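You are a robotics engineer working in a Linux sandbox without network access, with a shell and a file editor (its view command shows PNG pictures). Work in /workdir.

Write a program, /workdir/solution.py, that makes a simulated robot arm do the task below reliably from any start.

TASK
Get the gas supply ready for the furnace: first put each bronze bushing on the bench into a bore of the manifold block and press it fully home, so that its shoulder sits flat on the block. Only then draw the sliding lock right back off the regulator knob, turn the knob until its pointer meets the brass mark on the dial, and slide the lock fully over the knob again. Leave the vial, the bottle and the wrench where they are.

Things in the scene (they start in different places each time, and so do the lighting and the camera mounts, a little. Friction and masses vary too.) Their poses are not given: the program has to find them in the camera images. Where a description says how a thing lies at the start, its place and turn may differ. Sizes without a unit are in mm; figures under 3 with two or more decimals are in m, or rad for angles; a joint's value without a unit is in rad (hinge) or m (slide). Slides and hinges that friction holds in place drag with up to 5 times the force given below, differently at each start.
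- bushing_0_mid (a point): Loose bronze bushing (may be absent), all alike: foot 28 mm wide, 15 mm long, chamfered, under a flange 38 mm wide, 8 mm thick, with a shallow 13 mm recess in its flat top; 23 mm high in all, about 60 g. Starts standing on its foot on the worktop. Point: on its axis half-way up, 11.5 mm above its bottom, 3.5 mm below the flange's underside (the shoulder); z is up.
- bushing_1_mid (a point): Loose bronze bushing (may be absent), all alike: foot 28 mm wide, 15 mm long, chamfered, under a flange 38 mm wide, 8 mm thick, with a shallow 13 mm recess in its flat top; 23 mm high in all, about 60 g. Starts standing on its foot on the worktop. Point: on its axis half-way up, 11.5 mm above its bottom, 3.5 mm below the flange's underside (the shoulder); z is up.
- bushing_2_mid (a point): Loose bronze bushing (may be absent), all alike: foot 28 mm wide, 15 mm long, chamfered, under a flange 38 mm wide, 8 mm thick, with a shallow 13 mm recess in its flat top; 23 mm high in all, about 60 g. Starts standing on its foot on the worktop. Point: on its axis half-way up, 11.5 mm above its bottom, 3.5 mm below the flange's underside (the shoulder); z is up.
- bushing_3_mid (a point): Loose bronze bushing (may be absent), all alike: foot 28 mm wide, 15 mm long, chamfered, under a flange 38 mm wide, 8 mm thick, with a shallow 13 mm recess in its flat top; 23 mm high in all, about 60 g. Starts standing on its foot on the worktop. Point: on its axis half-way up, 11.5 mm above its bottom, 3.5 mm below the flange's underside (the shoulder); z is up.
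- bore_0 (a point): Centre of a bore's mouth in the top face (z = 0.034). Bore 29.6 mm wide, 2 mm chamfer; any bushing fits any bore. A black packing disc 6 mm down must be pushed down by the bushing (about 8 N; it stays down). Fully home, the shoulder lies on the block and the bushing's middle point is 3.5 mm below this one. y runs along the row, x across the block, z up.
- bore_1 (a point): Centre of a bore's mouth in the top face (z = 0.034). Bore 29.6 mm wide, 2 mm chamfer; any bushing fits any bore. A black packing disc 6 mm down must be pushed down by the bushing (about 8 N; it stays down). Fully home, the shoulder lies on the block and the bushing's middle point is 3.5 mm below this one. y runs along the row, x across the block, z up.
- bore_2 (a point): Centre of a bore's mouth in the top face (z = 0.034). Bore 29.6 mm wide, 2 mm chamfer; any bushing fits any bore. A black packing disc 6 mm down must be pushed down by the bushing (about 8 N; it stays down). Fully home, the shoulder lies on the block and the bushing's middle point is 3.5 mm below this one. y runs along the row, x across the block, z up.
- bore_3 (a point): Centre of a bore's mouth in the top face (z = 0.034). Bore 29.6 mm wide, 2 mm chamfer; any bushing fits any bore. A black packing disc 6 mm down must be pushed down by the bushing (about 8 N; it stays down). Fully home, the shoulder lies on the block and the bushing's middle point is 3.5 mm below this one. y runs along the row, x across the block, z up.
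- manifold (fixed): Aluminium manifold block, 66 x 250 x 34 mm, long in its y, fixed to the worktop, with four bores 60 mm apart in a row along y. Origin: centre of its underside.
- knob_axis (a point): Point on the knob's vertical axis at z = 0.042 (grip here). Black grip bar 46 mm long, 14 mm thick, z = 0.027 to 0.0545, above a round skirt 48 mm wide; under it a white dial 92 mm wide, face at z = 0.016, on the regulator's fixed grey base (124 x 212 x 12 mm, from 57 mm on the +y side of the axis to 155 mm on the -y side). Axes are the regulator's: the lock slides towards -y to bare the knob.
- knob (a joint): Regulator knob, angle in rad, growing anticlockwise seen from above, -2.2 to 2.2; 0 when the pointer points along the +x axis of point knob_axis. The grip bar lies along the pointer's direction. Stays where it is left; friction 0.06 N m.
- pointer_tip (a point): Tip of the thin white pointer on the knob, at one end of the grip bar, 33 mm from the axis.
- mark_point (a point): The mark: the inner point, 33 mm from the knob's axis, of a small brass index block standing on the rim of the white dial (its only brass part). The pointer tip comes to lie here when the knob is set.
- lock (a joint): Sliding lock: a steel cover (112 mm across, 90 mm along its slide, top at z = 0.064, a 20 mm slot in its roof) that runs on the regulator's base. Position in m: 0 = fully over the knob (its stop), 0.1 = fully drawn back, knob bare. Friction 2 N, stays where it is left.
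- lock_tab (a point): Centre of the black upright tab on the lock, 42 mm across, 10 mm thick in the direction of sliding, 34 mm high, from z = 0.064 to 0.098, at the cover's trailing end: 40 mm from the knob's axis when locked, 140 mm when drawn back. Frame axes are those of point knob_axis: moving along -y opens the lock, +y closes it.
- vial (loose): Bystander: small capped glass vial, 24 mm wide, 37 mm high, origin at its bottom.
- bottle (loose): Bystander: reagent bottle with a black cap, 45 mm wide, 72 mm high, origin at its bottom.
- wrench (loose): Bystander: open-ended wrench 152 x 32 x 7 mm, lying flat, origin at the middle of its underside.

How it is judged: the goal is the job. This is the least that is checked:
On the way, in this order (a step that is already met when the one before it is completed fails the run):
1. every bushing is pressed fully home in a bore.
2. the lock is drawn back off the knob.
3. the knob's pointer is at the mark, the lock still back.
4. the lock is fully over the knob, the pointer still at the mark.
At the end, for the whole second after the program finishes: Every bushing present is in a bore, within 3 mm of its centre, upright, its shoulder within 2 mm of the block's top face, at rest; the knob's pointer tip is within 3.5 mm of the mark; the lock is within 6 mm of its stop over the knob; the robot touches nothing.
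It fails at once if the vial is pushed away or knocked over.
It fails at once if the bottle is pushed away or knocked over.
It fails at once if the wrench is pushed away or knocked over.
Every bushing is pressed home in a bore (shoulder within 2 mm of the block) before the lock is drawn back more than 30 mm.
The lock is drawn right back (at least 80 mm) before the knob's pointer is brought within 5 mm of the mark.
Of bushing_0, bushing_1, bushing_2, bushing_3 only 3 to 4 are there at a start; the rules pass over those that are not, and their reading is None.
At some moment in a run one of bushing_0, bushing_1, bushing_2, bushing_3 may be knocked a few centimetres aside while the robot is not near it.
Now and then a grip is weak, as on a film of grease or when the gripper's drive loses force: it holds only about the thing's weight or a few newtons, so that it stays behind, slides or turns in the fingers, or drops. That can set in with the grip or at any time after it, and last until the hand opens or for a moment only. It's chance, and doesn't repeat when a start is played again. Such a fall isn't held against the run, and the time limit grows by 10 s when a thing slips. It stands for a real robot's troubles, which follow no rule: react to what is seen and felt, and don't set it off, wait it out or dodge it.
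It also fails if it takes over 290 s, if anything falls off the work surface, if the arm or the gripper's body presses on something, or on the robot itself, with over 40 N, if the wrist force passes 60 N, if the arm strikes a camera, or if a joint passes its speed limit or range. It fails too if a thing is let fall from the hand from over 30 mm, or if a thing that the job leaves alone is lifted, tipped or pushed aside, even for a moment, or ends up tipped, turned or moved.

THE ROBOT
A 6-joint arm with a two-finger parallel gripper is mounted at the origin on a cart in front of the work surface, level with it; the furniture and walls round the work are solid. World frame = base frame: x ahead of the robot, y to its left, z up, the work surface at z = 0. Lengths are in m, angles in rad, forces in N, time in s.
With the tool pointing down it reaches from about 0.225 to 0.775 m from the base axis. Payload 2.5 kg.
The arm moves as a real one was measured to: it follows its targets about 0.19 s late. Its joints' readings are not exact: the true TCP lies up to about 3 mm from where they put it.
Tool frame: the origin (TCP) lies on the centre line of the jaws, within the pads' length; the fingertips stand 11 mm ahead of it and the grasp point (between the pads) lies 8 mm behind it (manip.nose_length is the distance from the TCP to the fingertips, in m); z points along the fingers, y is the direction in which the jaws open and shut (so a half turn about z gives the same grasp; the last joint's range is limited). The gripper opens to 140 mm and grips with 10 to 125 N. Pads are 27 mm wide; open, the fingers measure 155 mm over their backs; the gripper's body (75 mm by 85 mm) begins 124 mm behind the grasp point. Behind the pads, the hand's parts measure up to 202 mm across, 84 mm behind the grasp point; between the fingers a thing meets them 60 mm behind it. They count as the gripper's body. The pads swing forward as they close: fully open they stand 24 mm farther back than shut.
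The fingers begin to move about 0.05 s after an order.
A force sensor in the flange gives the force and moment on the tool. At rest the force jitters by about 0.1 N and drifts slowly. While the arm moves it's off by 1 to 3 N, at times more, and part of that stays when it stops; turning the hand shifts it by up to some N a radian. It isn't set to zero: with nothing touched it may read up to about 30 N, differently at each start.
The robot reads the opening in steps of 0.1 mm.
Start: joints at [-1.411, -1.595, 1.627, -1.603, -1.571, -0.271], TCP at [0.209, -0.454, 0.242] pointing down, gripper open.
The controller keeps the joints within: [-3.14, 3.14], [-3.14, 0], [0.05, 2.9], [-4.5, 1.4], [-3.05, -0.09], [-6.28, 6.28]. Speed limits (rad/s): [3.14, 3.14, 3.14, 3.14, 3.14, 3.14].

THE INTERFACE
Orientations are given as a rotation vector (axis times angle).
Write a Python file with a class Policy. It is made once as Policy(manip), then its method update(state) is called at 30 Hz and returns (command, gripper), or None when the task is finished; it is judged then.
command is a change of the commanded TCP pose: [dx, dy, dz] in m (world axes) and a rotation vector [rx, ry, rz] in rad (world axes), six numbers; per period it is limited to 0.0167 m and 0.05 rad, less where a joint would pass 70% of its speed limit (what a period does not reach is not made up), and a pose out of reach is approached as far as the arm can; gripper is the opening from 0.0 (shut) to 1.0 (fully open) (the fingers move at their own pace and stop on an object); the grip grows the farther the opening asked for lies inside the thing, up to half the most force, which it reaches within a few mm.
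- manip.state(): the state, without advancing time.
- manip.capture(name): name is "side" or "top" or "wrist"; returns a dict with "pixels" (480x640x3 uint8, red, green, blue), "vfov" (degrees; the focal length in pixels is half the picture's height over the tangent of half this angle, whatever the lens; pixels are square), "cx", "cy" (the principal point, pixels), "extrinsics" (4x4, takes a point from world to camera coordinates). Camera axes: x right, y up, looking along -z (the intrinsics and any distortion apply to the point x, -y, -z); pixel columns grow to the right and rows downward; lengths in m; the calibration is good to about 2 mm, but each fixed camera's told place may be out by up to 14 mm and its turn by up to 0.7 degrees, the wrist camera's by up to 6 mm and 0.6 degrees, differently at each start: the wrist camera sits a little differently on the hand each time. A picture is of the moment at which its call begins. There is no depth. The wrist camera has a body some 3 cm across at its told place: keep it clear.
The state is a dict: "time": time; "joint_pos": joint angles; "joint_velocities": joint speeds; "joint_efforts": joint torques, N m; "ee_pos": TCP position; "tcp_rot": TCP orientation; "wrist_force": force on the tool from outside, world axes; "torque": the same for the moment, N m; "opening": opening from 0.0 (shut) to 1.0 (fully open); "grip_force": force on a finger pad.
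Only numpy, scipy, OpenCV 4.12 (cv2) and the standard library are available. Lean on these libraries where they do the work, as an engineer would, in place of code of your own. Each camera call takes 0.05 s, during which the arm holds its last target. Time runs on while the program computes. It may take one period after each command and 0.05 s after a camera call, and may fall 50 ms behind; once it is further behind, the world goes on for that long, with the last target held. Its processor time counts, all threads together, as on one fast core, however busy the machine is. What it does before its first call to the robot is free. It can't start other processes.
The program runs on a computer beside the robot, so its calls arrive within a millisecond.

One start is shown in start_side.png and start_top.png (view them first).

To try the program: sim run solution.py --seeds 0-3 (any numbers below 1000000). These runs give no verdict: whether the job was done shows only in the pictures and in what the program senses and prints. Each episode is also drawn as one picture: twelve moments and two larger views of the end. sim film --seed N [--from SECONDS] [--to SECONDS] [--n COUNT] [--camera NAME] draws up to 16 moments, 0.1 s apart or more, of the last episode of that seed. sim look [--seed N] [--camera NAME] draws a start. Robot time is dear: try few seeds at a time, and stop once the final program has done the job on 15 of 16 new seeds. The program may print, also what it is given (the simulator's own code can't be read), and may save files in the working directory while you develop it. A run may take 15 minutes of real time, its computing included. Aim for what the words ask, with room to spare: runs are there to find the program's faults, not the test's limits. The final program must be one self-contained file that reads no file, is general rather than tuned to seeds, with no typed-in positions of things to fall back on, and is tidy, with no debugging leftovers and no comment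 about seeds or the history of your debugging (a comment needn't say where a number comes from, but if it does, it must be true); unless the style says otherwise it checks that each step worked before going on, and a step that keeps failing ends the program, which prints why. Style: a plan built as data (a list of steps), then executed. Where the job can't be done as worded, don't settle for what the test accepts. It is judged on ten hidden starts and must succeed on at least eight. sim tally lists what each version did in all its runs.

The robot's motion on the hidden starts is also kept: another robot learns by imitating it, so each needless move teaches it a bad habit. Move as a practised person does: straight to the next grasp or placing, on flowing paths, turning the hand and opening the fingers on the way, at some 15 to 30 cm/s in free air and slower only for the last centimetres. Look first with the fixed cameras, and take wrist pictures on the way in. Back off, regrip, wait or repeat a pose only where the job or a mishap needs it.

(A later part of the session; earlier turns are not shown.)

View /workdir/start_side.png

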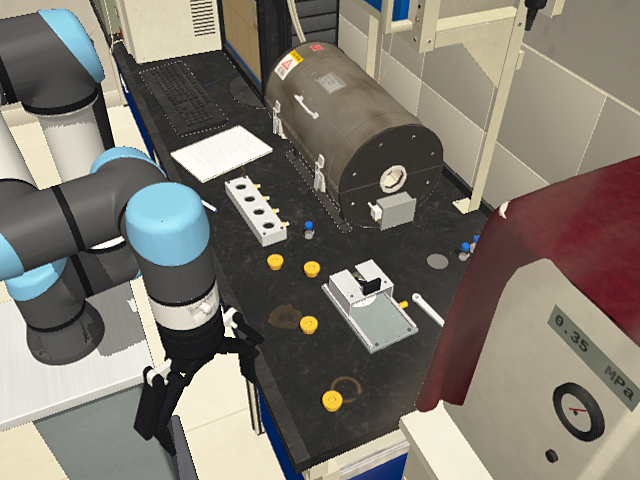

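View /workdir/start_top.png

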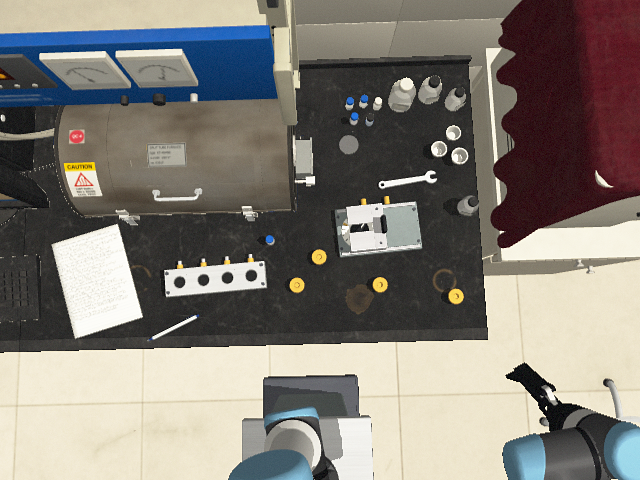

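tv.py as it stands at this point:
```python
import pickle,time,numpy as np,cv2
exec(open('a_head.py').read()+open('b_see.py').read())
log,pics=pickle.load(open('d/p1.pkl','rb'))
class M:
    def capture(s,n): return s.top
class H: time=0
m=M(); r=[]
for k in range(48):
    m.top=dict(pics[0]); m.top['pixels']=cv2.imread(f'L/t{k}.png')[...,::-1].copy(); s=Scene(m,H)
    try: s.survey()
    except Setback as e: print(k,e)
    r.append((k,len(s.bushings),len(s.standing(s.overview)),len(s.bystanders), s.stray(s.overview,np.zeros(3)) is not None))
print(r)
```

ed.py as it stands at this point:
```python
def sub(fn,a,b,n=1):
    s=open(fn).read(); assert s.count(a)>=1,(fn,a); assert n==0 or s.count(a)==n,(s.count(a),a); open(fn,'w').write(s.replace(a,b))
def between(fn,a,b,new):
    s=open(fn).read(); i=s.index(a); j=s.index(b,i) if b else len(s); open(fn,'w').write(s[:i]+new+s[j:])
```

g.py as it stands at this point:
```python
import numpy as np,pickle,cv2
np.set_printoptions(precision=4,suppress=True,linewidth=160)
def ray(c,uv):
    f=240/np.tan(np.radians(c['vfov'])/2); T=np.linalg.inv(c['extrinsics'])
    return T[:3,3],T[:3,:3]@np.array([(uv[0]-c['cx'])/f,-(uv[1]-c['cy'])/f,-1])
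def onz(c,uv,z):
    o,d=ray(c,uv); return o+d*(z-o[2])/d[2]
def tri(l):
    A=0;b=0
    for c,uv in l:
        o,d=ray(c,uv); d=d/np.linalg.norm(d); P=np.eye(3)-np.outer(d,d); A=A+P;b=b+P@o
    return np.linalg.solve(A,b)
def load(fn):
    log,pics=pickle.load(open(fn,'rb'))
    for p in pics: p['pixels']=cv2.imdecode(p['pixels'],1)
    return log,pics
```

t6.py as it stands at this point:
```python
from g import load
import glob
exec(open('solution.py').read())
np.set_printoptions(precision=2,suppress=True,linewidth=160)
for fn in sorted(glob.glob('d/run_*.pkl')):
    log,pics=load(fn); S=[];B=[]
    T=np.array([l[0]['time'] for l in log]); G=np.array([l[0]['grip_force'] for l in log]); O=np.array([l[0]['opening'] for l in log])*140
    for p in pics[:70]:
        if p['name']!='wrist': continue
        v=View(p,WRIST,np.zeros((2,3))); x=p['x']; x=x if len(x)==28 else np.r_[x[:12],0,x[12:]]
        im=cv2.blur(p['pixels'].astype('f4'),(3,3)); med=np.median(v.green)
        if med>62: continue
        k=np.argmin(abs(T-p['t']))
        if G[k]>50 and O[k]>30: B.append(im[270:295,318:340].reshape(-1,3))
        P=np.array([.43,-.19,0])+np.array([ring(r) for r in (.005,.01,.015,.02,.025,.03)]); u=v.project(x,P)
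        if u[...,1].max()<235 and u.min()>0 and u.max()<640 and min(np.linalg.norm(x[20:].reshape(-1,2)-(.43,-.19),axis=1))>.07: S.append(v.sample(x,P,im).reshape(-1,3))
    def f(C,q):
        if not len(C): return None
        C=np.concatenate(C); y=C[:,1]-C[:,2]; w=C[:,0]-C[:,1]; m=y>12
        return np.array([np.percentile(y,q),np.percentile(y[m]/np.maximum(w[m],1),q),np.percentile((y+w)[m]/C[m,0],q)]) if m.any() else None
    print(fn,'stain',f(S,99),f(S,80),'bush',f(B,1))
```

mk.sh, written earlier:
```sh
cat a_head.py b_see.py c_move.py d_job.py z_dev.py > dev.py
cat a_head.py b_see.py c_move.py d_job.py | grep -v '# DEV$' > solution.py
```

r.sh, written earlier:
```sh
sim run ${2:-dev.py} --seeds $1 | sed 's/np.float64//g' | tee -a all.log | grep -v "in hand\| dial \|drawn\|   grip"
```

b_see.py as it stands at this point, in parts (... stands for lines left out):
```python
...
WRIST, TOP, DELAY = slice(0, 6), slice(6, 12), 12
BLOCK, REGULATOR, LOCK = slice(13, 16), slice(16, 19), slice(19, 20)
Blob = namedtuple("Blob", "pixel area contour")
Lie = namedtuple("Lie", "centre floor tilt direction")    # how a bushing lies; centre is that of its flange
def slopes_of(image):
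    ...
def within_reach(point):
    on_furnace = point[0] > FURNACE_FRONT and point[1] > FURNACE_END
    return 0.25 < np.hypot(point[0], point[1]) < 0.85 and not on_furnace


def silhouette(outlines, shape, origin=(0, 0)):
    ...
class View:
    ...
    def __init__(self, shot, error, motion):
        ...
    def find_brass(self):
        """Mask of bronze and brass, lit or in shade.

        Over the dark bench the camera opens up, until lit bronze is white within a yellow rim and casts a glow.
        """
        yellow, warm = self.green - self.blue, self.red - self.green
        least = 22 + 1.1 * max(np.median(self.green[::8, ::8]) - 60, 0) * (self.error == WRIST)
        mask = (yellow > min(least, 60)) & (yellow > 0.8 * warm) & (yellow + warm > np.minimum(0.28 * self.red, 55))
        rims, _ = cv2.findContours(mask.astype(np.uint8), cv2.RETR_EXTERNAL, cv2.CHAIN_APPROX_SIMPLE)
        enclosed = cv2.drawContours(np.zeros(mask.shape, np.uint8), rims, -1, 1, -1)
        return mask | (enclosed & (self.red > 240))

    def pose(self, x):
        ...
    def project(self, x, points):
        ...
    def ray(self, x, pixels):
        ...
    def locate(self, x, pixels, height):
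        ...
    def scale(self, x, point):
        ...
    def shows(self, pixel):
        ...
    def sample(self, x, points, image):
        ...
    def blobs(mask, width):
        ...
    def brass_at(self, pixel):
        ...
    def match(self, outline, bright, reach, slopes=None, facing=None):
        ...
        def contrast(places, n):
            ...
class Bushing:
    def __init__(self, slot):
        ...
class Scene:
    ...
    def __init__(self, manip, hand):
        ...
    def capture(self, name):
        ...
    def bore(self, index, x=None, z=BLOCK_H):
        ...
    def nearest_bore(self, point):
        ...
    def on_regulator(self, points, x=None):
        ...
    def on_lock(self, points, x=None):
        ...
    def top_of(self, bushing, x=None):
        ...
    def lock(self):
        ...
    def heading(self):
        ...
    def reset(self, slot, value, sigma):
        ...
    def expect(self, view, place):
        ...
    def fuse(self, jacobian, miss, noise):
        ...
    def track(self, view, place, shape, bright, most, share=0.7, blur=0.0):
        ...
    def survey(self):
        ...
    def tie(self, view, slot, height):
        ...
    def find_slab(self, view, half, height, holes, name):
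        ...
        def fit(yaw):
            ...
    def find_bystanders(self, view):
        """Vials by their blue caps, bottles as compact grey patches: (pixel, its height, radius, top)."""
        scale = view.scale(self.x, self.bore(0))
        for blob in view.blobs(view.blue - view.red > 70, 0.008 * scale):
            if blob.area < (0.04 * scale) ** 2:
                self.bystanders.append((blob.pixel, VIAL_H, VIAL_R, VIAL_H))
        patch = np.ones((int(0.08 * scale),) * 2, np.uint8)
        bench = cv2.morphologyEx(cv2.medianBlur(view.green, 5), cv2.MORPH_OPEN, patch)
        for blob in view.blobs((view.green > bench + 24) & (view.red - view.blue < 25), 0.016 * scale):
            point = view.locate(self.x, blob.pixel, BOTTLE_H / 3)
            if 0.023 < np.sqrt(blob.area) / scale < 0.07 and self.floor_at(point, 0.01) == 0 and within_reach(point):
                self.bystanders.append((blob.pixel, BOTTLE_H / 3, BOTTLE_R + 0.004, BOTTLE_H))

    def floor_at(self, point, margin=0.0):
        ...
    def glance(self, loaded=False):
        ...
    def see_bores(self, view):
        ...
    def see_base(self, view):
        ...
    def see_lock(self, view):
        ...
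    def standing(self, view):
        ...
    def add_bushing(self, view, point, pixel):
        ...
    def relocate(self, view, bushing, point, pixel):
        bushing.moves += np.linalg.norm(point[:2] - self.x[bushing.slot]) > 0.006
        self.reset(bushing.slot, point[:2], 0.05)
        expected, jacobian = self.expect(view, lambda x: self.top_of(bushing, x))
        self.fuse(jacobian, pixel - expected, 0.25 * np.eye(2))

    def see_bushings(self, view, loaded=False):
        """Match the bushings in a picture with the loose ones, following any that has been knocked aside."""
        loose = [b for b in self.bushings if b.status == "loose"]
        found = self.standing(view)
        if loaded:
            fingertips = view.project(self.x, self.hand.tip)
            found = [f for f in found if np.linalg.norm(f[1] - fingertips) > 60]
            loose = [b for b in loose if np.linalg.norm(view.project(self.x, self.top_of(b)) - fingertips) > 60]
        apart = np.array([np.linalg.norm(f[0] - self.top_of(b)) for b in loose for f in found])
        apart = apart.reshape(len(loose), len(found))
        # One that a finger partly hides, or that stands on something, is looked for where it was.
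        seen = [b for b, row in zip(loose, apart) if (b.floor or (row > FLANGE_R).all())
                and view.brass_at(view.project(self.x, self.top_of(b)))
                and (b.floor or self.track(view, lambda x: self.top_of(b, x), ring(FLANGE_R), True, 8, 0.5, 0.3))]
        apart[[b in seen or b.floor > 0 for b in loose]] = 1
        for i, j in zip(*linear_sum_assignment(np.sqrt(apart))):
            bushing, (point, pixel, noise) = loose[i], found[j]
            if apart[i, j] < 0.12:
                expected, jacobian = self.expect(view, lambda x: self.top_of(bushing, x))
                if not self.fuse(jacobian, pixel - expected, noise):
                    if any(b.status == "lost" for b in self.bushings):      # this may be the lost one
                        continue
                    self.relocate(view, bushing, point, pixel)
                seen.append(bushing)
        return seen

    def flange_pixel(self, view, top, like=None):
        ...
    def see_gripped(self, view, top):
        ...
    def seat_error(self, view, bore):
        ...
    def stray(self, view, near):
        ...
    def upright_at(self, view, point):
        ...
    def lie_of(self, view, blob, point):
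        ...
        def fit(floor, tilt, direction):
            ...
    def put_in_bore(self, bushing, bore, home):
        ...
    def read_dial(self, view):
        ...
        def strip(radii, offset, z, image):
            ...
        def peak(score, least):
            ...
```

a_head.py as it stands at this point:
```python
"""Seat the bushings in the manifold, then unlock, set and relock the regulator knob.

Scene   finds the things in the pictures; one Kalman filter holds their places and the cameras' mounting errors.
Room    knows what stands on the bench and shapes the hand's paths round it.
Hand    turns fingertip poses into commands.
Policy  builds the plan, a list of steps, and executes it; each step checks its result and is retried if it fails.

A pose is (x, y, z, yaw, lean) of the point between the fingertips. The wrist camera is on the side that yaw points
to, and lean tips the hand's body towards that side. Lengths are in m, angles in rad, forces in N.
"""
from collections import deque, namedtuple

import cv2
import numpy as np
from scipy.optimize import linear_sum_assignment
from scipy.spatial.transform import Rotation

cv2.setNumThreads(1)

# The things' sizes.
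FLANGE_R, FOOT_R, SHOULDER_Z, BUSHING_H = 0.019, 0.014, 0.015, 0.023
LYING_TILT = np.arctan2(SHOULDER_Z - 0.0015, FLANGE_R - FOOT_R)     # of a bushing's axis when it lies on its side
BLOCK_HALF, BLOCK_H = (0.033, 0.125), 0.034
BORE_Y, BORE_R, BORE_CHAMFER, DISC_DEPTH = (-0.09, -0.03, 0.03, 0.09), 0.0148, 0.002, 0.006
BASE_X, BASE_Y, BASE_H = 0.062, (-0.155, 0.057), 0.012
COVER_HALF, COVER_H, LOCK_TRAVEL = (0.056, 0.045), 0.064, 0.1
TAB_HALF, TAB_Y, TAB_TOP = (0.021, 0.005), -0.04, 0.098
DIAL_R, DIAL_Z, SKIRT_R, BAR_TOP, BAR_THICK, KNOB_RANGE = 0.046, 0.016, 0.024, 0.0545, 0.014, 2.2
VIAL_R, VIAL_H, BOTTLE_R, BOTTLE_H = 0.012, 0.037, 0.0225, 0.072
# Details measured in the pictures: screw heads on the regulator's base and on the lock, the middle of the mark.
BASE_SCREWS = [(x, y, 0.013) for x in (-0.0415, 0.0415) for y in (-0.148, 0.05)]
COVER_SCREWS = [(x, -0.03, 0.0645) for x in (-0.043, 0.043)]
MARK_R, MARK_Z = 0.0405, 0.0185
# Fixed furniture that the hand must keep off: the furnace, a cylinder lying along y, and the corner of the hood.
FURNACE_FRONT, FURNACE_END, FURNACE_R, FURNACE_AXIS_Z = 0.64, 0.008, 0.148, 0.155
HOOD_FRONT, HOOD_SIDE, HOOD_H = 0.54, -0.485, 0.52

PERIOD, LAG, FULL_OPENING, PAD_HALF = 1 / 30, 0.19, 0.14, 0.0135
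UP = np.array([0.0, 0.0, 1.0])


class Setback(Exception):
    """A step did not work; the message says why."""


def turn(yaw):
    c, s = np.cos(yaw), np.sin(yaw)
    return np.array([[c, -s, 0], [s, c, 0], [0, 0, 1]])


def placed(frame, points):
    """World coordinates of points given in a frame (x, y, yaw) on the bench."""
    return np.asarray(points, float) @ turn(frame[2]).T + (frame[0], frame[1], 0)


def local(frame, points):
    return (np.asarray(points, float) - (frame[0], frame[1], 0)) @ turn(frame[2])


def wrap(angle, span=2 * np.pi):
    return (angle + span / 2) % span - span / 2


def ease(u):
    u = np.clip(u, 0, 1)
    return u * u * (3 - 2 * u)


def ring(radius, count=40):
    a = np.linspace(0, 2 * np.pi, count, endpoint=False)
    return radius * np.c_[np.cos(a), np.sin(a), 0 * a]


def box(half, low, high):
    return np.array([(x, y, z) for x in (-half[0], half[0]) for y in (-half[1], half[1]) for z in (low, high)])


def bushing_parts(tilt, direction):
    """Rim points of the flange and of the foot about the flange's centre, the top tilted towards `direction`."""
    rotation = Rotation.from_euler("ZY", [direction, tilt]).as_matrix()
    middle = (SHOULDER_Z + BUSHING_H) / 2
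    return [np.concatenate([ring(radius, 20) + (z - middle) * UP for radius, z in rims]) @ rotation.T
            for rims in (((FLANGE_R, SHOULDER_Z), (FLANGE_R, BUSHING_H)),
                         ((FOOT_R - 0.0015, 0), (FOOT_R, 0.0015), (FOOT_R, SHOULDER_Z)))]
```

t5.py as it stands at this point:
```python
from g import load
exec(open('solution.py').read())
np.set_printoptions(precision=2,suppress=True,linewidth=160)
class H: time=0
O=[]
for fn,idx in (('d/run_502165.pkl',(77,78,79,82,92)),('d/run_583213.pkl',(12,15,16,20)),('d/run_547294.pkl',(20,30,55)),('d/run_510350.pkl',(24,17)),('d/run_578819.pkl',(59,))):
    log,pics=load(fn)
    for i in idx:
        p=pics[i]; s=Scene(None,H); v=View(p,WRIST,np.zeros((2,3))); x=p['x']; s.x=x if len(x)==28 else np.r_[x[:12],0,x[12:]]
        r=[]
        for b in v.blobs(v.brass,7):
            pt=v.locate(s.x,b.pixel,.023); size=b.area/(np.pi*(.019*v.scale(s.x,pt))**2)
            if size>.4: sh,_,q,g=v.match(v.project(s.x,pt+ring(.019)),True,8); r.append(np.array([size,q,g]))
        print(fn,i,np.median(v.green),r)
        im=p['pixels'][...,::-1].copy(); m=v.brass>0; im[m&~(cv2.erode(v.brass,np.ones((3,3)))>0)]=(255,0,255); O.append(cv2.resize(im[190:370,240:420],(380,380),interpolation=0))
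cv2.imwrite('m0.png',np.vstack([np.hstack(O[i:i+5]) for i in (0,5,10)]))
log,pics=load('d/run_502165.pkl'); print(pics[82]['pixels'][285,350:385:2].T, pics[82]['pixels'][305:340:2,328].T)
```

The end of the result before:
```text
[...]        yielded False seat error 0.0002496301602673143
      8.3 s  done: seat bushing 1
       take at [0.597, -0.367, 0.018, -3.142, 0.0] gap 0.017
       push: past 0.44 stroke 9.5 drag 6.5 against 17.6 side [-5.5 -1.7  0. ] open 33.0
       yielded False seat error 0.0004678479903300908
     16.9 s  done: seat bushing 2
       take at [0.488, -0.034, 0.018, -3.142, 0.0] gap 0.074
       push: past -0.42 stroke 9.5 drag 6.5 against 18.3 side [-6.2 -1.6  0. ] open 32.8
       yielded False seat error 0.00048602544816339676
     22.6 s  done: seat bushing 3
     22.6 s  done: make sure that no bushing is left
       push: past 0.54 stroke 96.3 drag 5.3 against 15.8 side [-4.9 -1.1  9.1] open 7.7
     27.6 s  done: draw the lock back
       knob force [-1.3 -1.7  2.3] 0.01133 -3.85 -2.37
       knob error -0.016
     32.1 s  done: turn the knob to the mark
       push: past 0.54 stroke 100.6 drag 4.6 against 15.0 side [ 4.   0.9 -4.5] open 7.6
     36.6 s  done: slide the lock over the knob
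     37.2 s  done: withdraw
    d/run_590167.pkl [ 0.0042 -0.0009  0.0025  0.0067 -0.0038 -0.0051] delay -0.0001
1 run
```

```bash
cd /workdir && cat >> tv.py <<'EOF'
im=m.top['pixels'][...,::-1].copy()
for px,h,r,_ in s.bystanders: print(px,h); cv2.circle(im,tuple(px.astype(int)),6,(255,0,255),1)
cv2.imwrite('m0.png',im)
EOF
python tv.py | tail -23
```

View /workdir/m0.png

```text
[(0, 4, 4, 12, False), (1, 3, 3, 73, False), (2, 4, 4, 31, False), (3, 4, 4, 13, False), (4, 4, 4, 31, False), (5, 3, 3, 26, False), (6, 4, 4, 19, False), (7, 3, 3, 36, False), (8, 3, 3, 32, False), (9, 3, 3, 33, False), (10, 4, 4, 28, False), (11, 3, 3, 38, False), (12, 4, 4, 35, False), (13, 4, 4, 31, False), (14, 4, 4, 19, False), (15, 3, 3, 13, False), (16, 3, 3, 34, False), (17, 3, 3, 17, False), (18, 4, 4, 24, False), (19, 4, 4, 24, False), (20, 3, 3, 16, False), (21, 3, 3, 14, False), (22, 4, 4, 28, False), (23, 3, 3, 18, False), (24, 3, 3, 13, False), (25, 4, 4, 31, False), (26, 4, 4, 38, False), (27, 3, 3, 41, False), (28, 3, 3, 56, False), (29, 3, 3, 33, False), (30, 4, 4, 18, False), (31, 3, 3, 13, False), (32, 4, 4, 23, False), (33, 3, 3, 39, False), (34, 3, 3, 18, False), (35, 4, 4, 13, False), (36, 4, 4, 28, False), (37, 3, 3, 36, False), (38, 3, 3, 18, False), (39, 4, 4, 44, False), (40, 3, 3, 55, False), (41, 4, 4, 20, False), (42, 4, 4, 18, False), (43, 4, 4, 47, False), (44, 4, 4, 13, False), (45, 4, 4, 43, False), (46, 4, 4, 30, False), (47, 3, 3, 21, False)]
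[273.07843137 407.69117647] 0.037
[320.30081301 267.        ] 0.037
[356.91452991 104.82051282] 0.037
[50. 90.] 0.037
[41. 90.] 0.037
[35.6969697 90.3030303] 0.037
[ 5.51190476 91.35714286] 0.037
[28.75 89.25] 0.037
[19.86111111 90.51851852] 0.037
[352.26315789  89.48684211] 0.037
[366.5         87.18981481] 0.037
[241.5  83. ] 0.037
[619.575 439.85 ] 0.023999999999999997
[599.18637993 421.64396655] 0.023999999999999997
[634.30363036 418.88448845] 0.023999999999999997
[544.15104167 404.27256944] 0.023999999999999997
[594.80961357 397.80898523] 0.023999999999999997
[553.47048611 380.796875  ] 0.023999999999999997
[ 85.25071225 322.66239316] 0.023999999999999997
[454.03219107 204.99065421] 0.023999999999999997
[398.29766537 181.84824903] 0.023999999999999997
```

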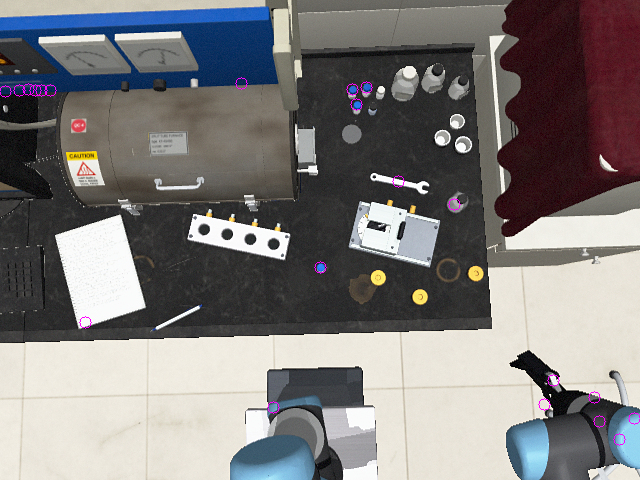

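```bash
cd /workdir && cat >> tv.py <<'EOF'
print(s.overview.locate(s.x,np.array([(100,339.),(480,329)]),0))
EOF
python tv.py | tail -2; grep -n "within_reach" *.py | grep -v "^dev\|^solution\|^e[0-9]"
```

```text
[[ 0.33395844  0.51024751  0.        ]
 [ 0.33462926 -0.4530974   0.        ]]
b_see.py:15:def within_reach(point):
b_see.py:313:            if 0.023 < np.sqrt(blob.area) / scale < 0.07 and self.floor_at(point, 0.01) == 0 and within_reach(point):
b_see.py:368:            if 0.6 < size < 1.7 and self.floor_at(point, 0.005) == 0 and within_reach(point):
b_see.py:454:            if blob.area > (0.02 * scale) ** 2 and within_reach(point):
```

```bash
cd /workdir && cat > e21.py <<'EOF'
from ed import *
sub('b_see.py',"return 0.25 < np.hypot(point[0], point[1]) < 0.85 and not on_furnace","return point[0] > BENCH_FRONT - 0.02 and np.hypot(point[0], point[1]) < 0.85 and not on_furnace")
sub('b_see.py',"""            if blob.area < (0.04 * scale) ** 2:""","""            if blob.area < (0.04 * scale) ** 2 and within_reach(view.locate(self.x, blob.pixel, VIAL_H)):""")
sub('a_head.py',"""# Fixed furniture that the hand must keep off: the furnace, a cylinder lying along y, and the corner of the hood.
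""","""# Fixed furniture: the bench's edge, the furnace (a cylinder lying along y), and the corner of the hood.
BENCH_FRONT = 0.335
""")
EOF
python e21.py; sh mk.sh; python tv.py | head -1
(cat dev.py; echo "INVERT=0"; cat hook.py) > devA.py; (cat dev.py; echo "INVERT=1"; cat hook.py) > devB.py
(sh r.sh 110 devA.py > o1 & sh r.sh 111 devB.py > o2 & sh r.sh 112 > o3 & sh r.sh 113 > o4 & wait); cat o1 o2 o3 o4
```

```text
[(0, 4, 4, 6, False), (1, 3, 3, 5, False), (2, 4, 4, 7, False), (3, 4, 4, 4, False), (4, 4, 4, 7, False), (5, 3, 3, 7, False), (6, 4, 4, 4, False), (7, 3, 3, 5, False), (8, 3, 3, 7, False), (9, 3, 3, 5, False), (10, 4, 4, 4, False), (11, 3, 3, 6, False), (12, 4, 4, 5, False), (13, 4, 4, 4, False), (14, 4, 4, 6, False), (15, 3, 3, 4, False), (16, 3, 3, 5, False), (17, 3, 3, 5, False), (18, 4, 4, 6, False), (19, 4, 4, 7, False), (20, 3, 3, 8, False), (21, 3, 3, 6, False), (22, 4, 4, 5, False), (23, 3, 3, 5, False), (24, 3, 3, 5, False), (25, 4, 4, 5, False), (26, 4, 4, 5, False), (27, 3, 3, 4, False), (28, 3, 3, 8, False), (29, 3, 3, 7, False), (30, 4, 4, 6, False), (31, 3, 3, 5, False), (32, 4, 4, 7, False), (33, 3, 3, 8, False), (34, 3, 3, 5, False), (35, 4, 4, 4, False), (36, 4, 4, 6, False), (37, 3, 3, 7, False), (38, 3, 3, 7, False), (39, 4, 4, 4, False), (40, 3, 3, 5, False), (41, 4, 4, 6, False), (42, 4, 4, 6, False), (43, 4, 4, 5, False), (44, 4, 4, 5, False), (45, 4, 4, 6, False), (46, 4, 4, 6, False), (47, 3, 3, 4, False)]
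seed 110: ran (31.92 s, 0.05 s of it while the program computed)
  peaks (forces smoothed over 0.04 s; joint_speed as a share of its limit): {'wrist_N': 20.44, 'joint_speed': 0.46}
  printed:
       lie [(0.955), (0.957), (0.956), (0.957), (0.953), (0.985), (0.95)] Lie(centre=array([ 0.38421143, -0.22627225,  0.019     ]), floor=0.0, tilt=0, direction=0)
      3.3 s  the bushing lies tilted by 0 degrees: tipping it up
       tip up [ 0.383 -0.23   0.016 -1.842 -0.812] 0.4375 0.0034875
       down [ 0.42  -0.227  0.02  -2.342  0.438] 0.0012368004507840678
     11.0 s  done: upset
       upright 0.28 -0.19
       lie [(0.917), (0.942), (0.965), (0.952), (0.926), (0.899), (0.918)] Lie(centre=array([ 0.41602136, -0.22667107,  0.01920648]), floor=0.0, tilt=(1.2160906747839564), direction=(3.8499999999999996))
     13.5 s  the bushing lies tilted by 70 degrees: tipping it up
       tip up [ 0.419 -0.224  0.016 -2.433  0.79 ] -0.42563173617438466 0.0028365660272821297
       down [ 0.42  -0.227  0.019 -2.433 -0.426] 5.2854171175123635e-05
       upright 0.97 -0.01
       take at [0.421, -0.225, 0.018, -3.142, 0.0] gap 0.033
     23.9 s  could not seat bushing 1: the bushing slipped from the fingers
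       upright 0.59 0.57
       take at [0.421, -0.224, 0.018, -3.142, 0.0] gap 0.034
       push: past -0.75 stroke 9.8 drag 7.1 against 18.0 side [-6.8 -2.6  0. ] open 32.8
       yielded False seat error 0.00035164308433979243
     30.4 s  done: seat bushing 1
    d/run_583359.pkl [-0.0013 -0.0057  0.0035  0.0064 -0.0004  0.0023] delay -0.0006
1 run
seed 111: ran (9.3 s)
  peaks (forces smoothed over 0.04 s; joint_speed as a share of its limit): {'wrist_N': 0.75, 'joint_speed': 0.46}
  printed:
       lie [(0.585), (0.589), (0.593), (0.597), (0.598), (0.432), (0.476)] Lie(centre=array([ 0.41005241, -0.42340627,  0.01920648]), floor=0.0, tilt=(1.2160906747839564), direction=(0.55))
       lie [(0.543), (0.544), (0.544), (0.544), (0.538), (0.397), (0.437)] Lie(centre=array([ 0.41082515, -0.42437213,  0.01920648]), floor=0.0, tilt=(1.2160906747839564), direction=(0.24999999999999997))
       lie [(0.513), (0.517), (0.517), (0.519), (0.519), (0.382), (0.419)] Lie(centre=array([ 0.41118374, -0.42647992,  0.01920648]), floor=0.0, tilt=(1.2160906747839564), direction=(0.1))
       lie [(0.517), (0.52), (0.524), (0.522), (0.518), (0.388), (0.424)] Lie(centre=array([ 0.41098821, -0.42706683,  0.01920648]), floor=0.0, tilt=(1.2160906747839564), direction=(0.0))
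       lie [(0.522), (0.526), (0.525), (0.529), (0.526), (0.392), (0.429)] Lie(centre=array([ 0.41065461, -0.42680533,  0.01920648]), floor=0.0, tilt=(1.2160906747839564), direction=(0.1))
       lie [(0.595), (0.601), (0.6), (0.593), (0.587), (0.459), (0.5)] Lie(centre=array([ 0.40868131, -0.42335897,  0.01920648]), floor=0.0, tilt=(1.2160906747839564), direction=(0.6))
      7.8 s  could not upset: the bushing is not to be found
    Stopped after 1 tries to upset: the bushing is not to be found.
    d/run_555331.pkl [-0.0004 -0.0019 -0.0002  0.0023 -0.0016  0.0086] delay -0.0002
1 run
seed 112: ran (37.44 s, 0.06 s of it while the program computed)
  peaks (forces smoothed over 0.04 s; joint_speed as a share of its limit): {'wrist_N': 21.89, 'joint_speed': 0.45}
  printed:
       take at [0.496, -0.257, 0.018, -3.142, 0.0] gap 0.023
       push: past -0.13 stroke 9.6 drag 7.6 against 18.0 side [-6.4 -1.6  0. ] open 32.9
       yielded False seat error 0.0009297212676334509
      7.8 s  done: seat bushing 1
       take at [0.551, -0.313, 0.018, -3.142, 0.0] gap 0.019
       push: past 0.32 stroke 9.5 drag 6.9 against 17.8 side [-5.7 -1.   0. ] open 32.9
       yielded False seat error 0.00039732645945425354
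     15.3 s  done: seat bushing 2
       take at [0.423, -0.071, 0.018, -3.142, 0.0] gap 0.086
       push: past -0.43 stroke 9.6 drag 7.2 against 18.8 side [-7.2 -0.6  0. ] open 32.8
       yielded False seat error 0.00016731530666460456
     20.7 s  done: seat bushing 3
     20.7 s  done: make sure that no bushing is left
       push: past 1.48 stroke 84.8 drag 9.5 against 19.9 side [-3.3  0.7  6.5] open 7.6
     25.8 s  done: draw the lock back
       knob force [ 1.  -2.6  2.5] 0.01133 -4.07 -2.46
       knob error -0.016
     30.3 s  done: turn the knob to the mark
       push: past 1.16 stroke 100.9 drag 9.5 against 20.0 side [-1.4  0.3  2.5] open 7.6
     35.3 s  done: slide the lock over the knob
     35.9 s  done: withdraw
    d/run_562390.pkl [ 0.002  -0.0013  0.0026  0.0045 -0.0008  0.0083] delay 0.0111
1 run
seed 113: ran (45.35 s, 0.08 s of it while the program computed)
  peaks (forces smoothed over 0.04 s; joint_speed as a share of its limit): {'wrist_N': 22.95, 'joint_speed': 0.45}
  printed:
       take at [0.467, -0.388, 0.018, -3.142, 0.0] gap 0.025
       push: past -0.08 stroke 9.9 drag 7.2 against 18.2 side [-6.5 -2.4  0. ] open 32.9
       yielded False seat error 0.000282325618848478
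      8.7 s  done: seat bushing 1
       take at [0.431, -0.272, 0.018, -3.142, 0.0] gap 0.039
       push: past -0.35 stroke 9.6 drag 7.4 against 20.3 side [-7.5 -2.2  0. ] open 32.8
       yielded False seat error 0.00019367898260455287
     16.8 s  done: seat bushing 2
       take at [0.436, -0.177, 0.018, -3.142, 0.0] gap 0.037
       push: past -0.48 stroke 9.6 drag 6.9 against 18.6 side [-7.1 -1.8  0. ] open 32.8
       yielded False seat error 0.00018758893125939892
     23.8 s  done: seat bushing 3
       take at [0.495, 0.107, 0.018, -3.142, 0.0] gap 0.017
       push: past -0.24 stroke 9.7 drag 7.2 against 18.7 side [-6.2 -0.2  0. ] open 32.8
       yielded False seat error 0.0003198933493983738
     28.4 s  done: seat bushing 4
     28.4 s  done: make sure that no bushing is left
       push: past 0.93 stroke 97.7 drag 7.1 against 17.9 side [-3.4  0.1 10.5] open 7.6
     33.4 s  done: draw the lock back
       knob force [ 3.4 -0.7  2.7] 0.01133 -4.38 -2.52
       knob error -0.009
     38.5 s  done: turn the knob to the mark
       push: past 0.93 stroke 100.7 drag 7.3 against 18.2 side [ 2.6 -0.1 -4.3] open 7.6
     43.2 s  done: slide the lock over the knob
     43.8 s  done: withdraw
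    d/run_570097.pkl [-0.0017  0.0034  0.0025  0.0039 -0.0087 -0.0011] delay 0.0001
1 run
```

```bash
cd /workdir && cat > t6.py <<'EOF'
from g import load
exec(open('solution.py').read())
log,pics=load('d/run_555331.pkl')
O=[]
W=[p for p in pics if p['name']=='wrist']
for p in (W[-2],W[6]):
    v=View(p,WRIST,np.zeros((2,3))); im=p['pixels'][...,::-1].copy(); m=v.brass>0; im[m&~(cv2.erode(v.brass,np.ones((3,3)))>0)]=(255,0,255); O.append(im); print(np.median(v.green))
cv2.imwrite('m0.png',np.hstack(O))
EOF
python t6.py
```

View /workdir/m0.png

```text
158.0
207.0
```

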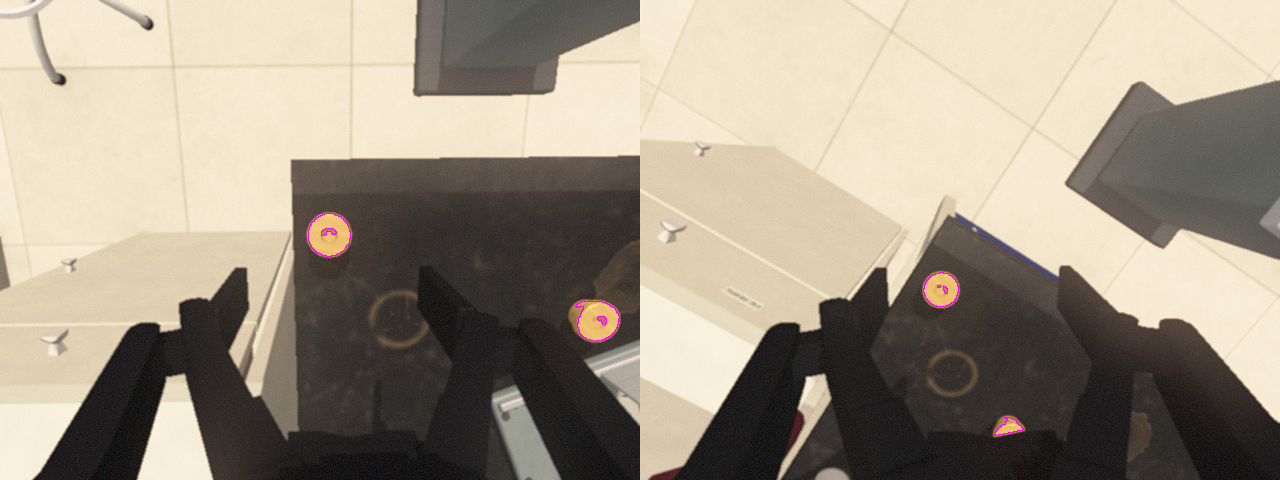

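```bash
cd /workdir && cat > t7.py <<'EOF'
from g import load
import glob
exec(open('solution.py').read())
np.set_printoptions(precision=2,suppress=True,linewidth=200)
for fn,idx in (('d/run_502165.pkl',(77,78,79,82,92)),('d/run_583213.pkl',(12,15,16,20)),('d/run_547294.pkl',(20,30,55)),('d/run_510350.pkl',(24,17)),('d/run_555331.pkl',(7,-5))):
    log,pics=load(fn)
    for i in idx:
        g=pics[i]['pixels'][::8,::8,1]; print(fn,i,pics[i]['name'],np.median(g),np.percentile(g,[10,25,35]),np.median(g[(g<140)]),np.median(g[(g<140)&(g>35)]))
p=[p for p in pics if p['name']=='wrist'][-2]['pixels']
print(p[226:244:2,329].T, p[318,366:378].T, p[280,605:635:4].T, p[320,565:585:2].T)
EOF
python t7.py
```

```text
d/run_502165.pkl 77 wrist 54.0 [22.   40.75 49.  ] 53.0 56.0
d/run_502165.pkl 78 wrist 83.0 [39. 61. 77.] 82.0 83.0
d/run_502165.pkl 79 wrist 114.0 [ 56.9  84.  106. ] 111.0 111.0
d/run_502165.pkl 82 wrist 99.0 [48.9 73.  92. ] 97.0 98.0
d/run_502165.pkl 92 wrist 51.0 [21. 39. 47.] 50.0 53.0
d/run_583213.pkl 12 wrist 50.0 [20. 29. 38.] 46.0 52.0
d/run_583213.pkl 15 wrist 65.0 [28. 39. 58.] 63.0 66.0
d/run_583213.pkl 16 wrist 64.0 [27. 39. 57.] 63.0 65.0
d/run_583213.pkl 20 wrist 51.0 [18. 33. 46.] 47.0 52.0
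d/run_547294.pkl 20 wrist 49.0 [21. 33. 42.] 48.0 52.0
d/run_547294.pkl 30 wrist 51.0 [21. 36. 45.] 48.0 52.0
d/run_547294.pkl 55 wrist 59.0 [26. 40. 49.] 56.0 60.0
d/run_510350.pkl 24 wrist 40.0 [13. 29. 35.] 36.0 43.0
d/run_510350.pkl 17 wrist 51.0 [21.   36.75 46.  ] 48.0 52.0
d/run_555331.pkl 7 wrist 207.0 [32. 56. 98.] 48.0 59.0
d/run_555331.pkl -5 wrist 170.0 [33.   51.   65.65] 50.0 56.0
[[244 204 198 238 242 237 238 241 235]
 [201 159 153 193 197 194 192 196 189]
 [120  92  92 112 116 115 114 115 112]] [[ 62  72  82  91  96 101  92  92  81  79  65  62]
 [ 54  63  68  75  80  84  76  77  69  69  59  54]
 [ 47  54  56  62  63  65  59  61  57  59  52  47]] [[77 76 79 79 72 71 70 68]
 [66 63 68 66 61 60 60 57]
 [52 49 54 52 53 52 53 49]] [[ 43  45  98 142 145 146 179 237 238 235]
 [ 37  39  80 109 112 111 137 188 191 188]
 [ 30  32  51  59  66  61  78 112 109 107]]
```

```bash
cd /workdir && cat > e22.py <<'EOF'
from ed import *
sub('b_see.py',"""        least = 22 + 1.1 * max(np.median(self.green[::8, ::8]) - 60, 0) * (self.error == WRIST)
""","""        levels = np.sort(self.green[::8, ::8], None)
        bench = levels[np.searchsorted(levels, 140) // 2]       # the median of all but the pale floor and metal
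        least = 22 + 1.1 * max(bench - 60, 0) * (self.error == WRIST)
""")
sub('b_see.py',"(enclosed & (self.red > 240))","(enclosed & ((self.red > 240) | (yellow + warm > 70)))")
EOF
python e22.py; sh mk.sh; python t6.py; cp m0.png m1.png; python t5.py | head -15; python tv.py | head -1 | cut -c1-400
```

View /workdir/m1.png

```text
158.0
207.0
d/run_502165.pkl 77 54.0 [array([ 1.  ,  0.6 , -0.04])]
d/run_502165.pkl 78 83.0 [array([1.07, 0.84, 0.69])]
d/run_502165.pkl 79 114.0 [array([1.02, 0.38, 0.47])]
d/run_502165.pkl 82 99.0 [array([1.07, 0.79, 1.15])]
d/run_502165.pkl 92 51.0 [array([1.13, 0.89, 0.37])]
d/run_583213.pkl 12 50.0 [array([1.03, 0.46, 0.37])]
d/run_583213.pkl 15 65.0 [array([1.43, 0.37, 1.52]), array([1.21, 0.91, 0.39]), array([1.12, 0.93, 0.74]), array([1.2, 0.7, 0.3])]
d/run_583213.pkl 16 64.0 [array([1.1 , 0.85, 0.67]), array([1.14, 0.91, 0.62]), array([0.96, 0.74, 0.66]), array([1.15, 0.83, 0.42])]
d/run_583213.pkl 20 51.0 [array([1.12, 1.  , 0.46]), array([1.14, 0.99, 0.51]), array([1.12, 0.99, 0.47]), array([1.14, 0.99, 0.38])]
d/run_547294.pkl 20 49.0 [array([ 1.15,  0.4 , -0.3 ]), array([ 1.17,  0.92, -0.22])]
d/run_547294.pkl 30 51.0 [array([1.5 , 0.29, 0.76]), array([1.26, 0.48, 0.65]), array([ 1.04,  0.97, -0.14])]
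d/run_547294.pkl 55 59.0 []
d/run_510350.pkl 24 40.0 [array([1.16, 0.17, 0.08])]
d/run_510350.pkl 17 51.0 [array([ 1.31,  0.89, -0.13]), array([2.06, 0.17, 0.48]), array([1.15, 0.7 , 0.36])]
d/run_578819.pkl 59 77.0 [array([1.  , 0.49, 0.76]), array([1.16, 0.77, 0.41])]
[(0, 4, 4, 6, False), (1, 3, 3, 5, False), (2, 4, 4, 7, False), (3, 4, 4, 4, False), (4, 4, 4, 7, False), (5, 3, 3, 7, False), (6, 4, 4, 4, False), (7, 3, 3, 5, False), (8, 3, 3, 7, False), (9, 3, 3, 5, False), (10, 4, 4, 4, False), (11, 3, 3, 6, False), (12, 4, 4, 5, False), (13, 4, 4, 4, False), (14, 4, 4, 6, False), (15, 3, 3, 4, False), (16, 3, 3, 5, False), (17, 3, 3, 5, False), (18, 4, 4, 6,
```

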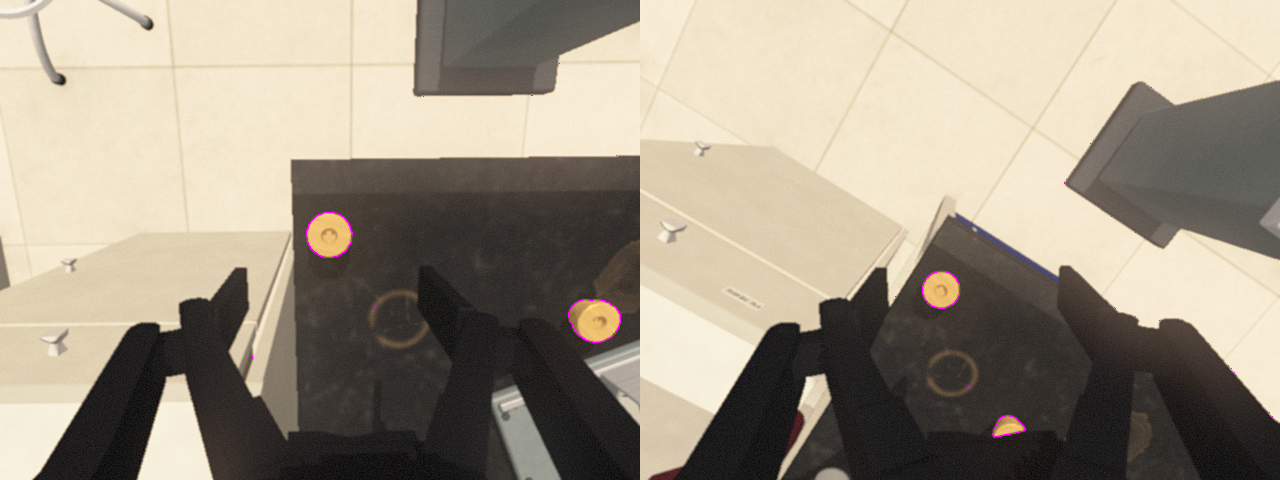

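```bash
cd /workdir && cat > e23.py <<'EOF'
from ed import *
sub('b_see.py',"""                        continue
                    self.relocate(view, bushing, point, pixel)
""","""                        continue
                    if apart[i, j] > 0.006:
                        bushing.moves += 1
                        print(f"{self.hand.time:5.1f} s  a bushing has moved by {1000 * apart[i, j]:.0f} mm")
                    self.relocate(view, bushing, point, pixel)
""")
sub('b_see.py',"        bushing.moves += np.linalg.norm(point[:2] - self.x[bushing.slot]) > 0.006\n","")
EOF
python e23.py; sh mk.sh; (cat dev.py; echo "INVERT=1"; cat hook.py) > devB.py
(sh r.sh 111 devB.py > o1 & sh r.sh 114 > o2 & sh r.sh 115 > o3 & sh r.sh 116 > o4 & wait); cat o1 o2 o3 o4
```

```text
seed 111: ran (41.64 s, 0.17 s of it while the program computed)
  peaks (forces smoothed over 0.04 s; joint_speed as a share of its limit): {'wrist_N': 20.36, 'joint_speed': 0.46}
  printed:
       lie [(0.98), (0.981), (0.982), (0.981), (0.982), (0.979), (0.885)] Lie(centre=array([ 0.39464436, -0.42790522,  0.02266689]), floor=0.0, tilt=0.5, direction=(3.35))
      3.1 s  the bushing lies tilted by 29 degrees: tipping it up
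       tip up [ 0.394 -0.431  0.019 -1.842 -0.812] 0.4375 0.0034875
       down [ 0.42  -0.428  0.023 -1.842  0.438] 0.0005311601878201742
       upright 0.42 -0.34
       lie [(0.86), (0.886), (0.915), (0.954), (0.958), (0.878), (0.905)] Lie(centre=array([ 0.41773385, -0.42665772,  0.01920648]), floor=0.0, tilt=(1.2160906747839564), direction=(4.3999999999999995))
     13.9 s  the bushing lies tilted by 70 degrees: tipping it up
       tip up [ 0.417 -0.43   0.016 -1.883 -0.91 ] 0.49 0.0037084073464102064
       down [ 0.42  -0.427  0.014 -1.883  0.49 ] 0.00010240493454678966
     21.9 s  done: upset
       upright 0.32 0.02
       lie [(0.92), (0.922), (0.926), (0.919), (0.921), (0.949), (0.99)] Lie(centre=array([ 0.42050169, -0.43183843,  0.004     ]), floor=0.0, tilt=3.141592653589793, direction=0)
     24.8 s  the bushing lies tilted by 180 degrees: tipping it up
       tip up [ 0.421 -0.432  0.019 -3.283  0.7  ] -0.7 0.003641592653589793
       down [ 0.421 -0.432  0.027 -2.783 -0.7  ] 0.0005
       upright 0.92 0.24
     32.7 s  a bushing has moved by 71 mm
       take at [0.447, -0.423, 0.018, -3.142, 0.0] gap 0.033
       push: past -3.37 stroke 9.9 drag 7.3 against 18.2 side [-7.2 -3.1  0. ] open 31.9
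       yielded False seat error 0.0006293955604529449
     40.1 s  done: seat bushing 1
    d/run_555341.pkl [-0.0004 -0.0044  0.0014  0.0071 -0.001   0.0101] delay 0.0002
1 run
seed 114: ran (43.58 s, 0.15 s of it while the program computed)
  peaks (forces smoothed over 0.04 s; joint_speed as a share of its limit): {'wrist_N': 21.66, 'joint_speed': 0.46}
  printed:
       take at [0.456, -0.372, 0.018, -3.142, 0.0] gap 0.017
       push: past 0.20 stroke 9.9 drag 7.0 against 19.3 side [-5.8 -2.7  0. ] open 32.9
       yielded False seat error 0.0007020792536919203
      8.3 s  done: seat bushing 1
       take at [0.51, -0.312, 0.018, -3.142, 0.0] gap 0.047
      9.4 s  a bushing has moved by 52 mm
      9.7 s  a bushing has moved by 11 mm
       push: past 0.25 stroke 9.7 drag 7.2 against 19.7 side [-6.6 -2.   0. ] open 32.9
       yielded False seat error 0.00059866508106894
     16.1 s  done: seat bushing 2
       take at [0.441, -0.196, 0.018, -3.011, 0.0] gap 0.017
       push: past -0.13 stroke 9.4 drag 7.0 against 17.3 side [-5.7 -1.   0. ] open 32.8
       yielded False seat error 0.00036394826318747497
     22.6 s  done: seat bushing 3
       take at [0.484, -0.143, 0.018, -3.142, 0.0] gap 0.065
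       push: past -0.07 stroke 9.4 drag 7.0 against 18.6 side [-6.3 -0.7  0. ] open 32.8
       yielded False seat error 0.0003931593201053857
     28.2 s  done: seat bushing 4
     28.2 s  done: make sure that no bushing is left
       push: past 0.36 stroke 97.0 drag 5.1 against 15.7 side [-4.8 -0.4  9.5] open 7.7
     33.0 s  done: draw the lock back
       knob force [ 0.3 -1.2  4.9] 0.01133 -4.07 -3.12
       knob error 0.003
     37.0 s  done: turn the knob to the mark
       push: past 0.89 stroke 100.6 drag 5.1 against 15.6 side [ 3.4  0.3 -3.1] open 7.6
     41.4 s  done: slide the lock over the knob
     42.0 s  done: withdraw
    d/run_513299.pkl [-0.0009 -0.003  -0.0023  0.0059  0.0009  0.0046] delay 0.0001
1 run
seed 115: ran (33.49 s, 0.09 s of it while the program computed)
  peaks (forces smoothed over 0.04 s; joint_speed as a share of its limit): {'wrist_N': 22.65, 'joint_speed': 0.46}
  printed:
       take at [0.403, -0.215, 0.018, -3.142, 0.0] gap 0.124
       push: past -0.37 stroke 9.4 drag 7.2 against 18.4 side [-7.3 -1.5  0. ] open 32.8
       yielded False seat error 0.00040198758142102886
      7.6 s  done: seat bushing 1
       take at [0.497, -0.029, 0.018, -3.142, 0.0] gap 0.028
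       push: past -0.09 stroke 9.4 drag 7.2 against 18.6 side [-7.2 -1.6  0. ] open 32.8
       yielded False seat error 0.00035556575240237496
     13.0 s  done: seat bushing 2
       take at [0.446, 0.05, 0.018, -3.142, 0.0] gap 0.032
       push: past -0.40 stroke 9.4 drag 7.2 against 18.0 side [-7.7 -0.2  0. ] open 32.8
       yielded False seat error 0.0003248107132469437
     17.6 s  done: seat bushing 3
     17.6 s  done: make sure that no bushing is left
       push: past 0.38 stroke 97.9 drag 7.1 against 18.4 side [-4.7 -1.5 11. ] open 7.7
     22.6 s  done: draw the lock back
       knob force [-1.9  0.2  3.3] 0.01133 -3.92 -2.7
       knob error -0.02
     26.9 s  done: turn the knob to the mark
       push: past 0.89 stroke 100.7 drag 7.2 against 18.5 side [ 4.2  1.3 -6.3] open 7.6
     31.3 s  done: slide the lock over the knob
     31.9 s  done: withdraw
    d/run_510658.pkl [-0.0004  0.0014 -0.004   0.0104  0.0049  0.0007] delay 0.0001
1 run
seed 116: ran (37.86 s, 0.07 s of it while the program computed)
  peaks (forces smoothed over 0.04 s; joint_speed as a share of its limit): {'wrist_N': 24.74, 'joint_speed': 0.45}
  printed:
       take at [0.382, -0.235, 0.018, -3.142, 0.0] gap 0.090
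       push: past -0.77 stroke 9.6 drag 6.7 against 19.3 side [-7.  -3.2  0. ] open 32.8
       yielded False seat error 0.00033388080242660985
      8.2 s  done: seat bushing 1
       take at [0.514, -0.352, 0.018, -3.142, 0.0] gap 0.030
       push: past 0.08 stroke 9.6 drag 7.2 against 17.4 side [-5.5 -2.2  0. ] open 32.9
       yielded False seat error 0.00045747191652921774
     17.1 s  done: seat bushing 2
       take at [0.527, 0.102, 0.018, -3.142, 0.0] gap 0.022
       push: past -0.29 stroke 9.5 drag 7.3 against 18.1 side [-5.9 -1.6  0. ] open 32.9
       yielded False seat error 0.00037771099062124656
     22.1 s  done: seat bushing 3
     22.1 s  done: make sure that no bushing is left
       push: past 1.35 stroke 81.9 drag 10.4 against 21.3 side [-3.7 -0.7 11.5] open 7.6
     27.5 s  done: draw the lock back
       knob force [ 0.6 -2.   4.2] 0.01133 -3.68 -2.81
       knob error 0.009
     31.2 s  done: turn the knob to the mark
       push: past 0.60 stroke 100.7 drag 10.8 against 21.8 side [ 2.8  0.6 -6.8] open 7.6
     35.7 s  done: slide the lock over the knob
     36.3 s  done: withdraw
    d/run_568830.pkl [-0.0043  0.0028  0.0013  0.0085  0.0001 -0.0045] delay 0.0088
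1 run
```

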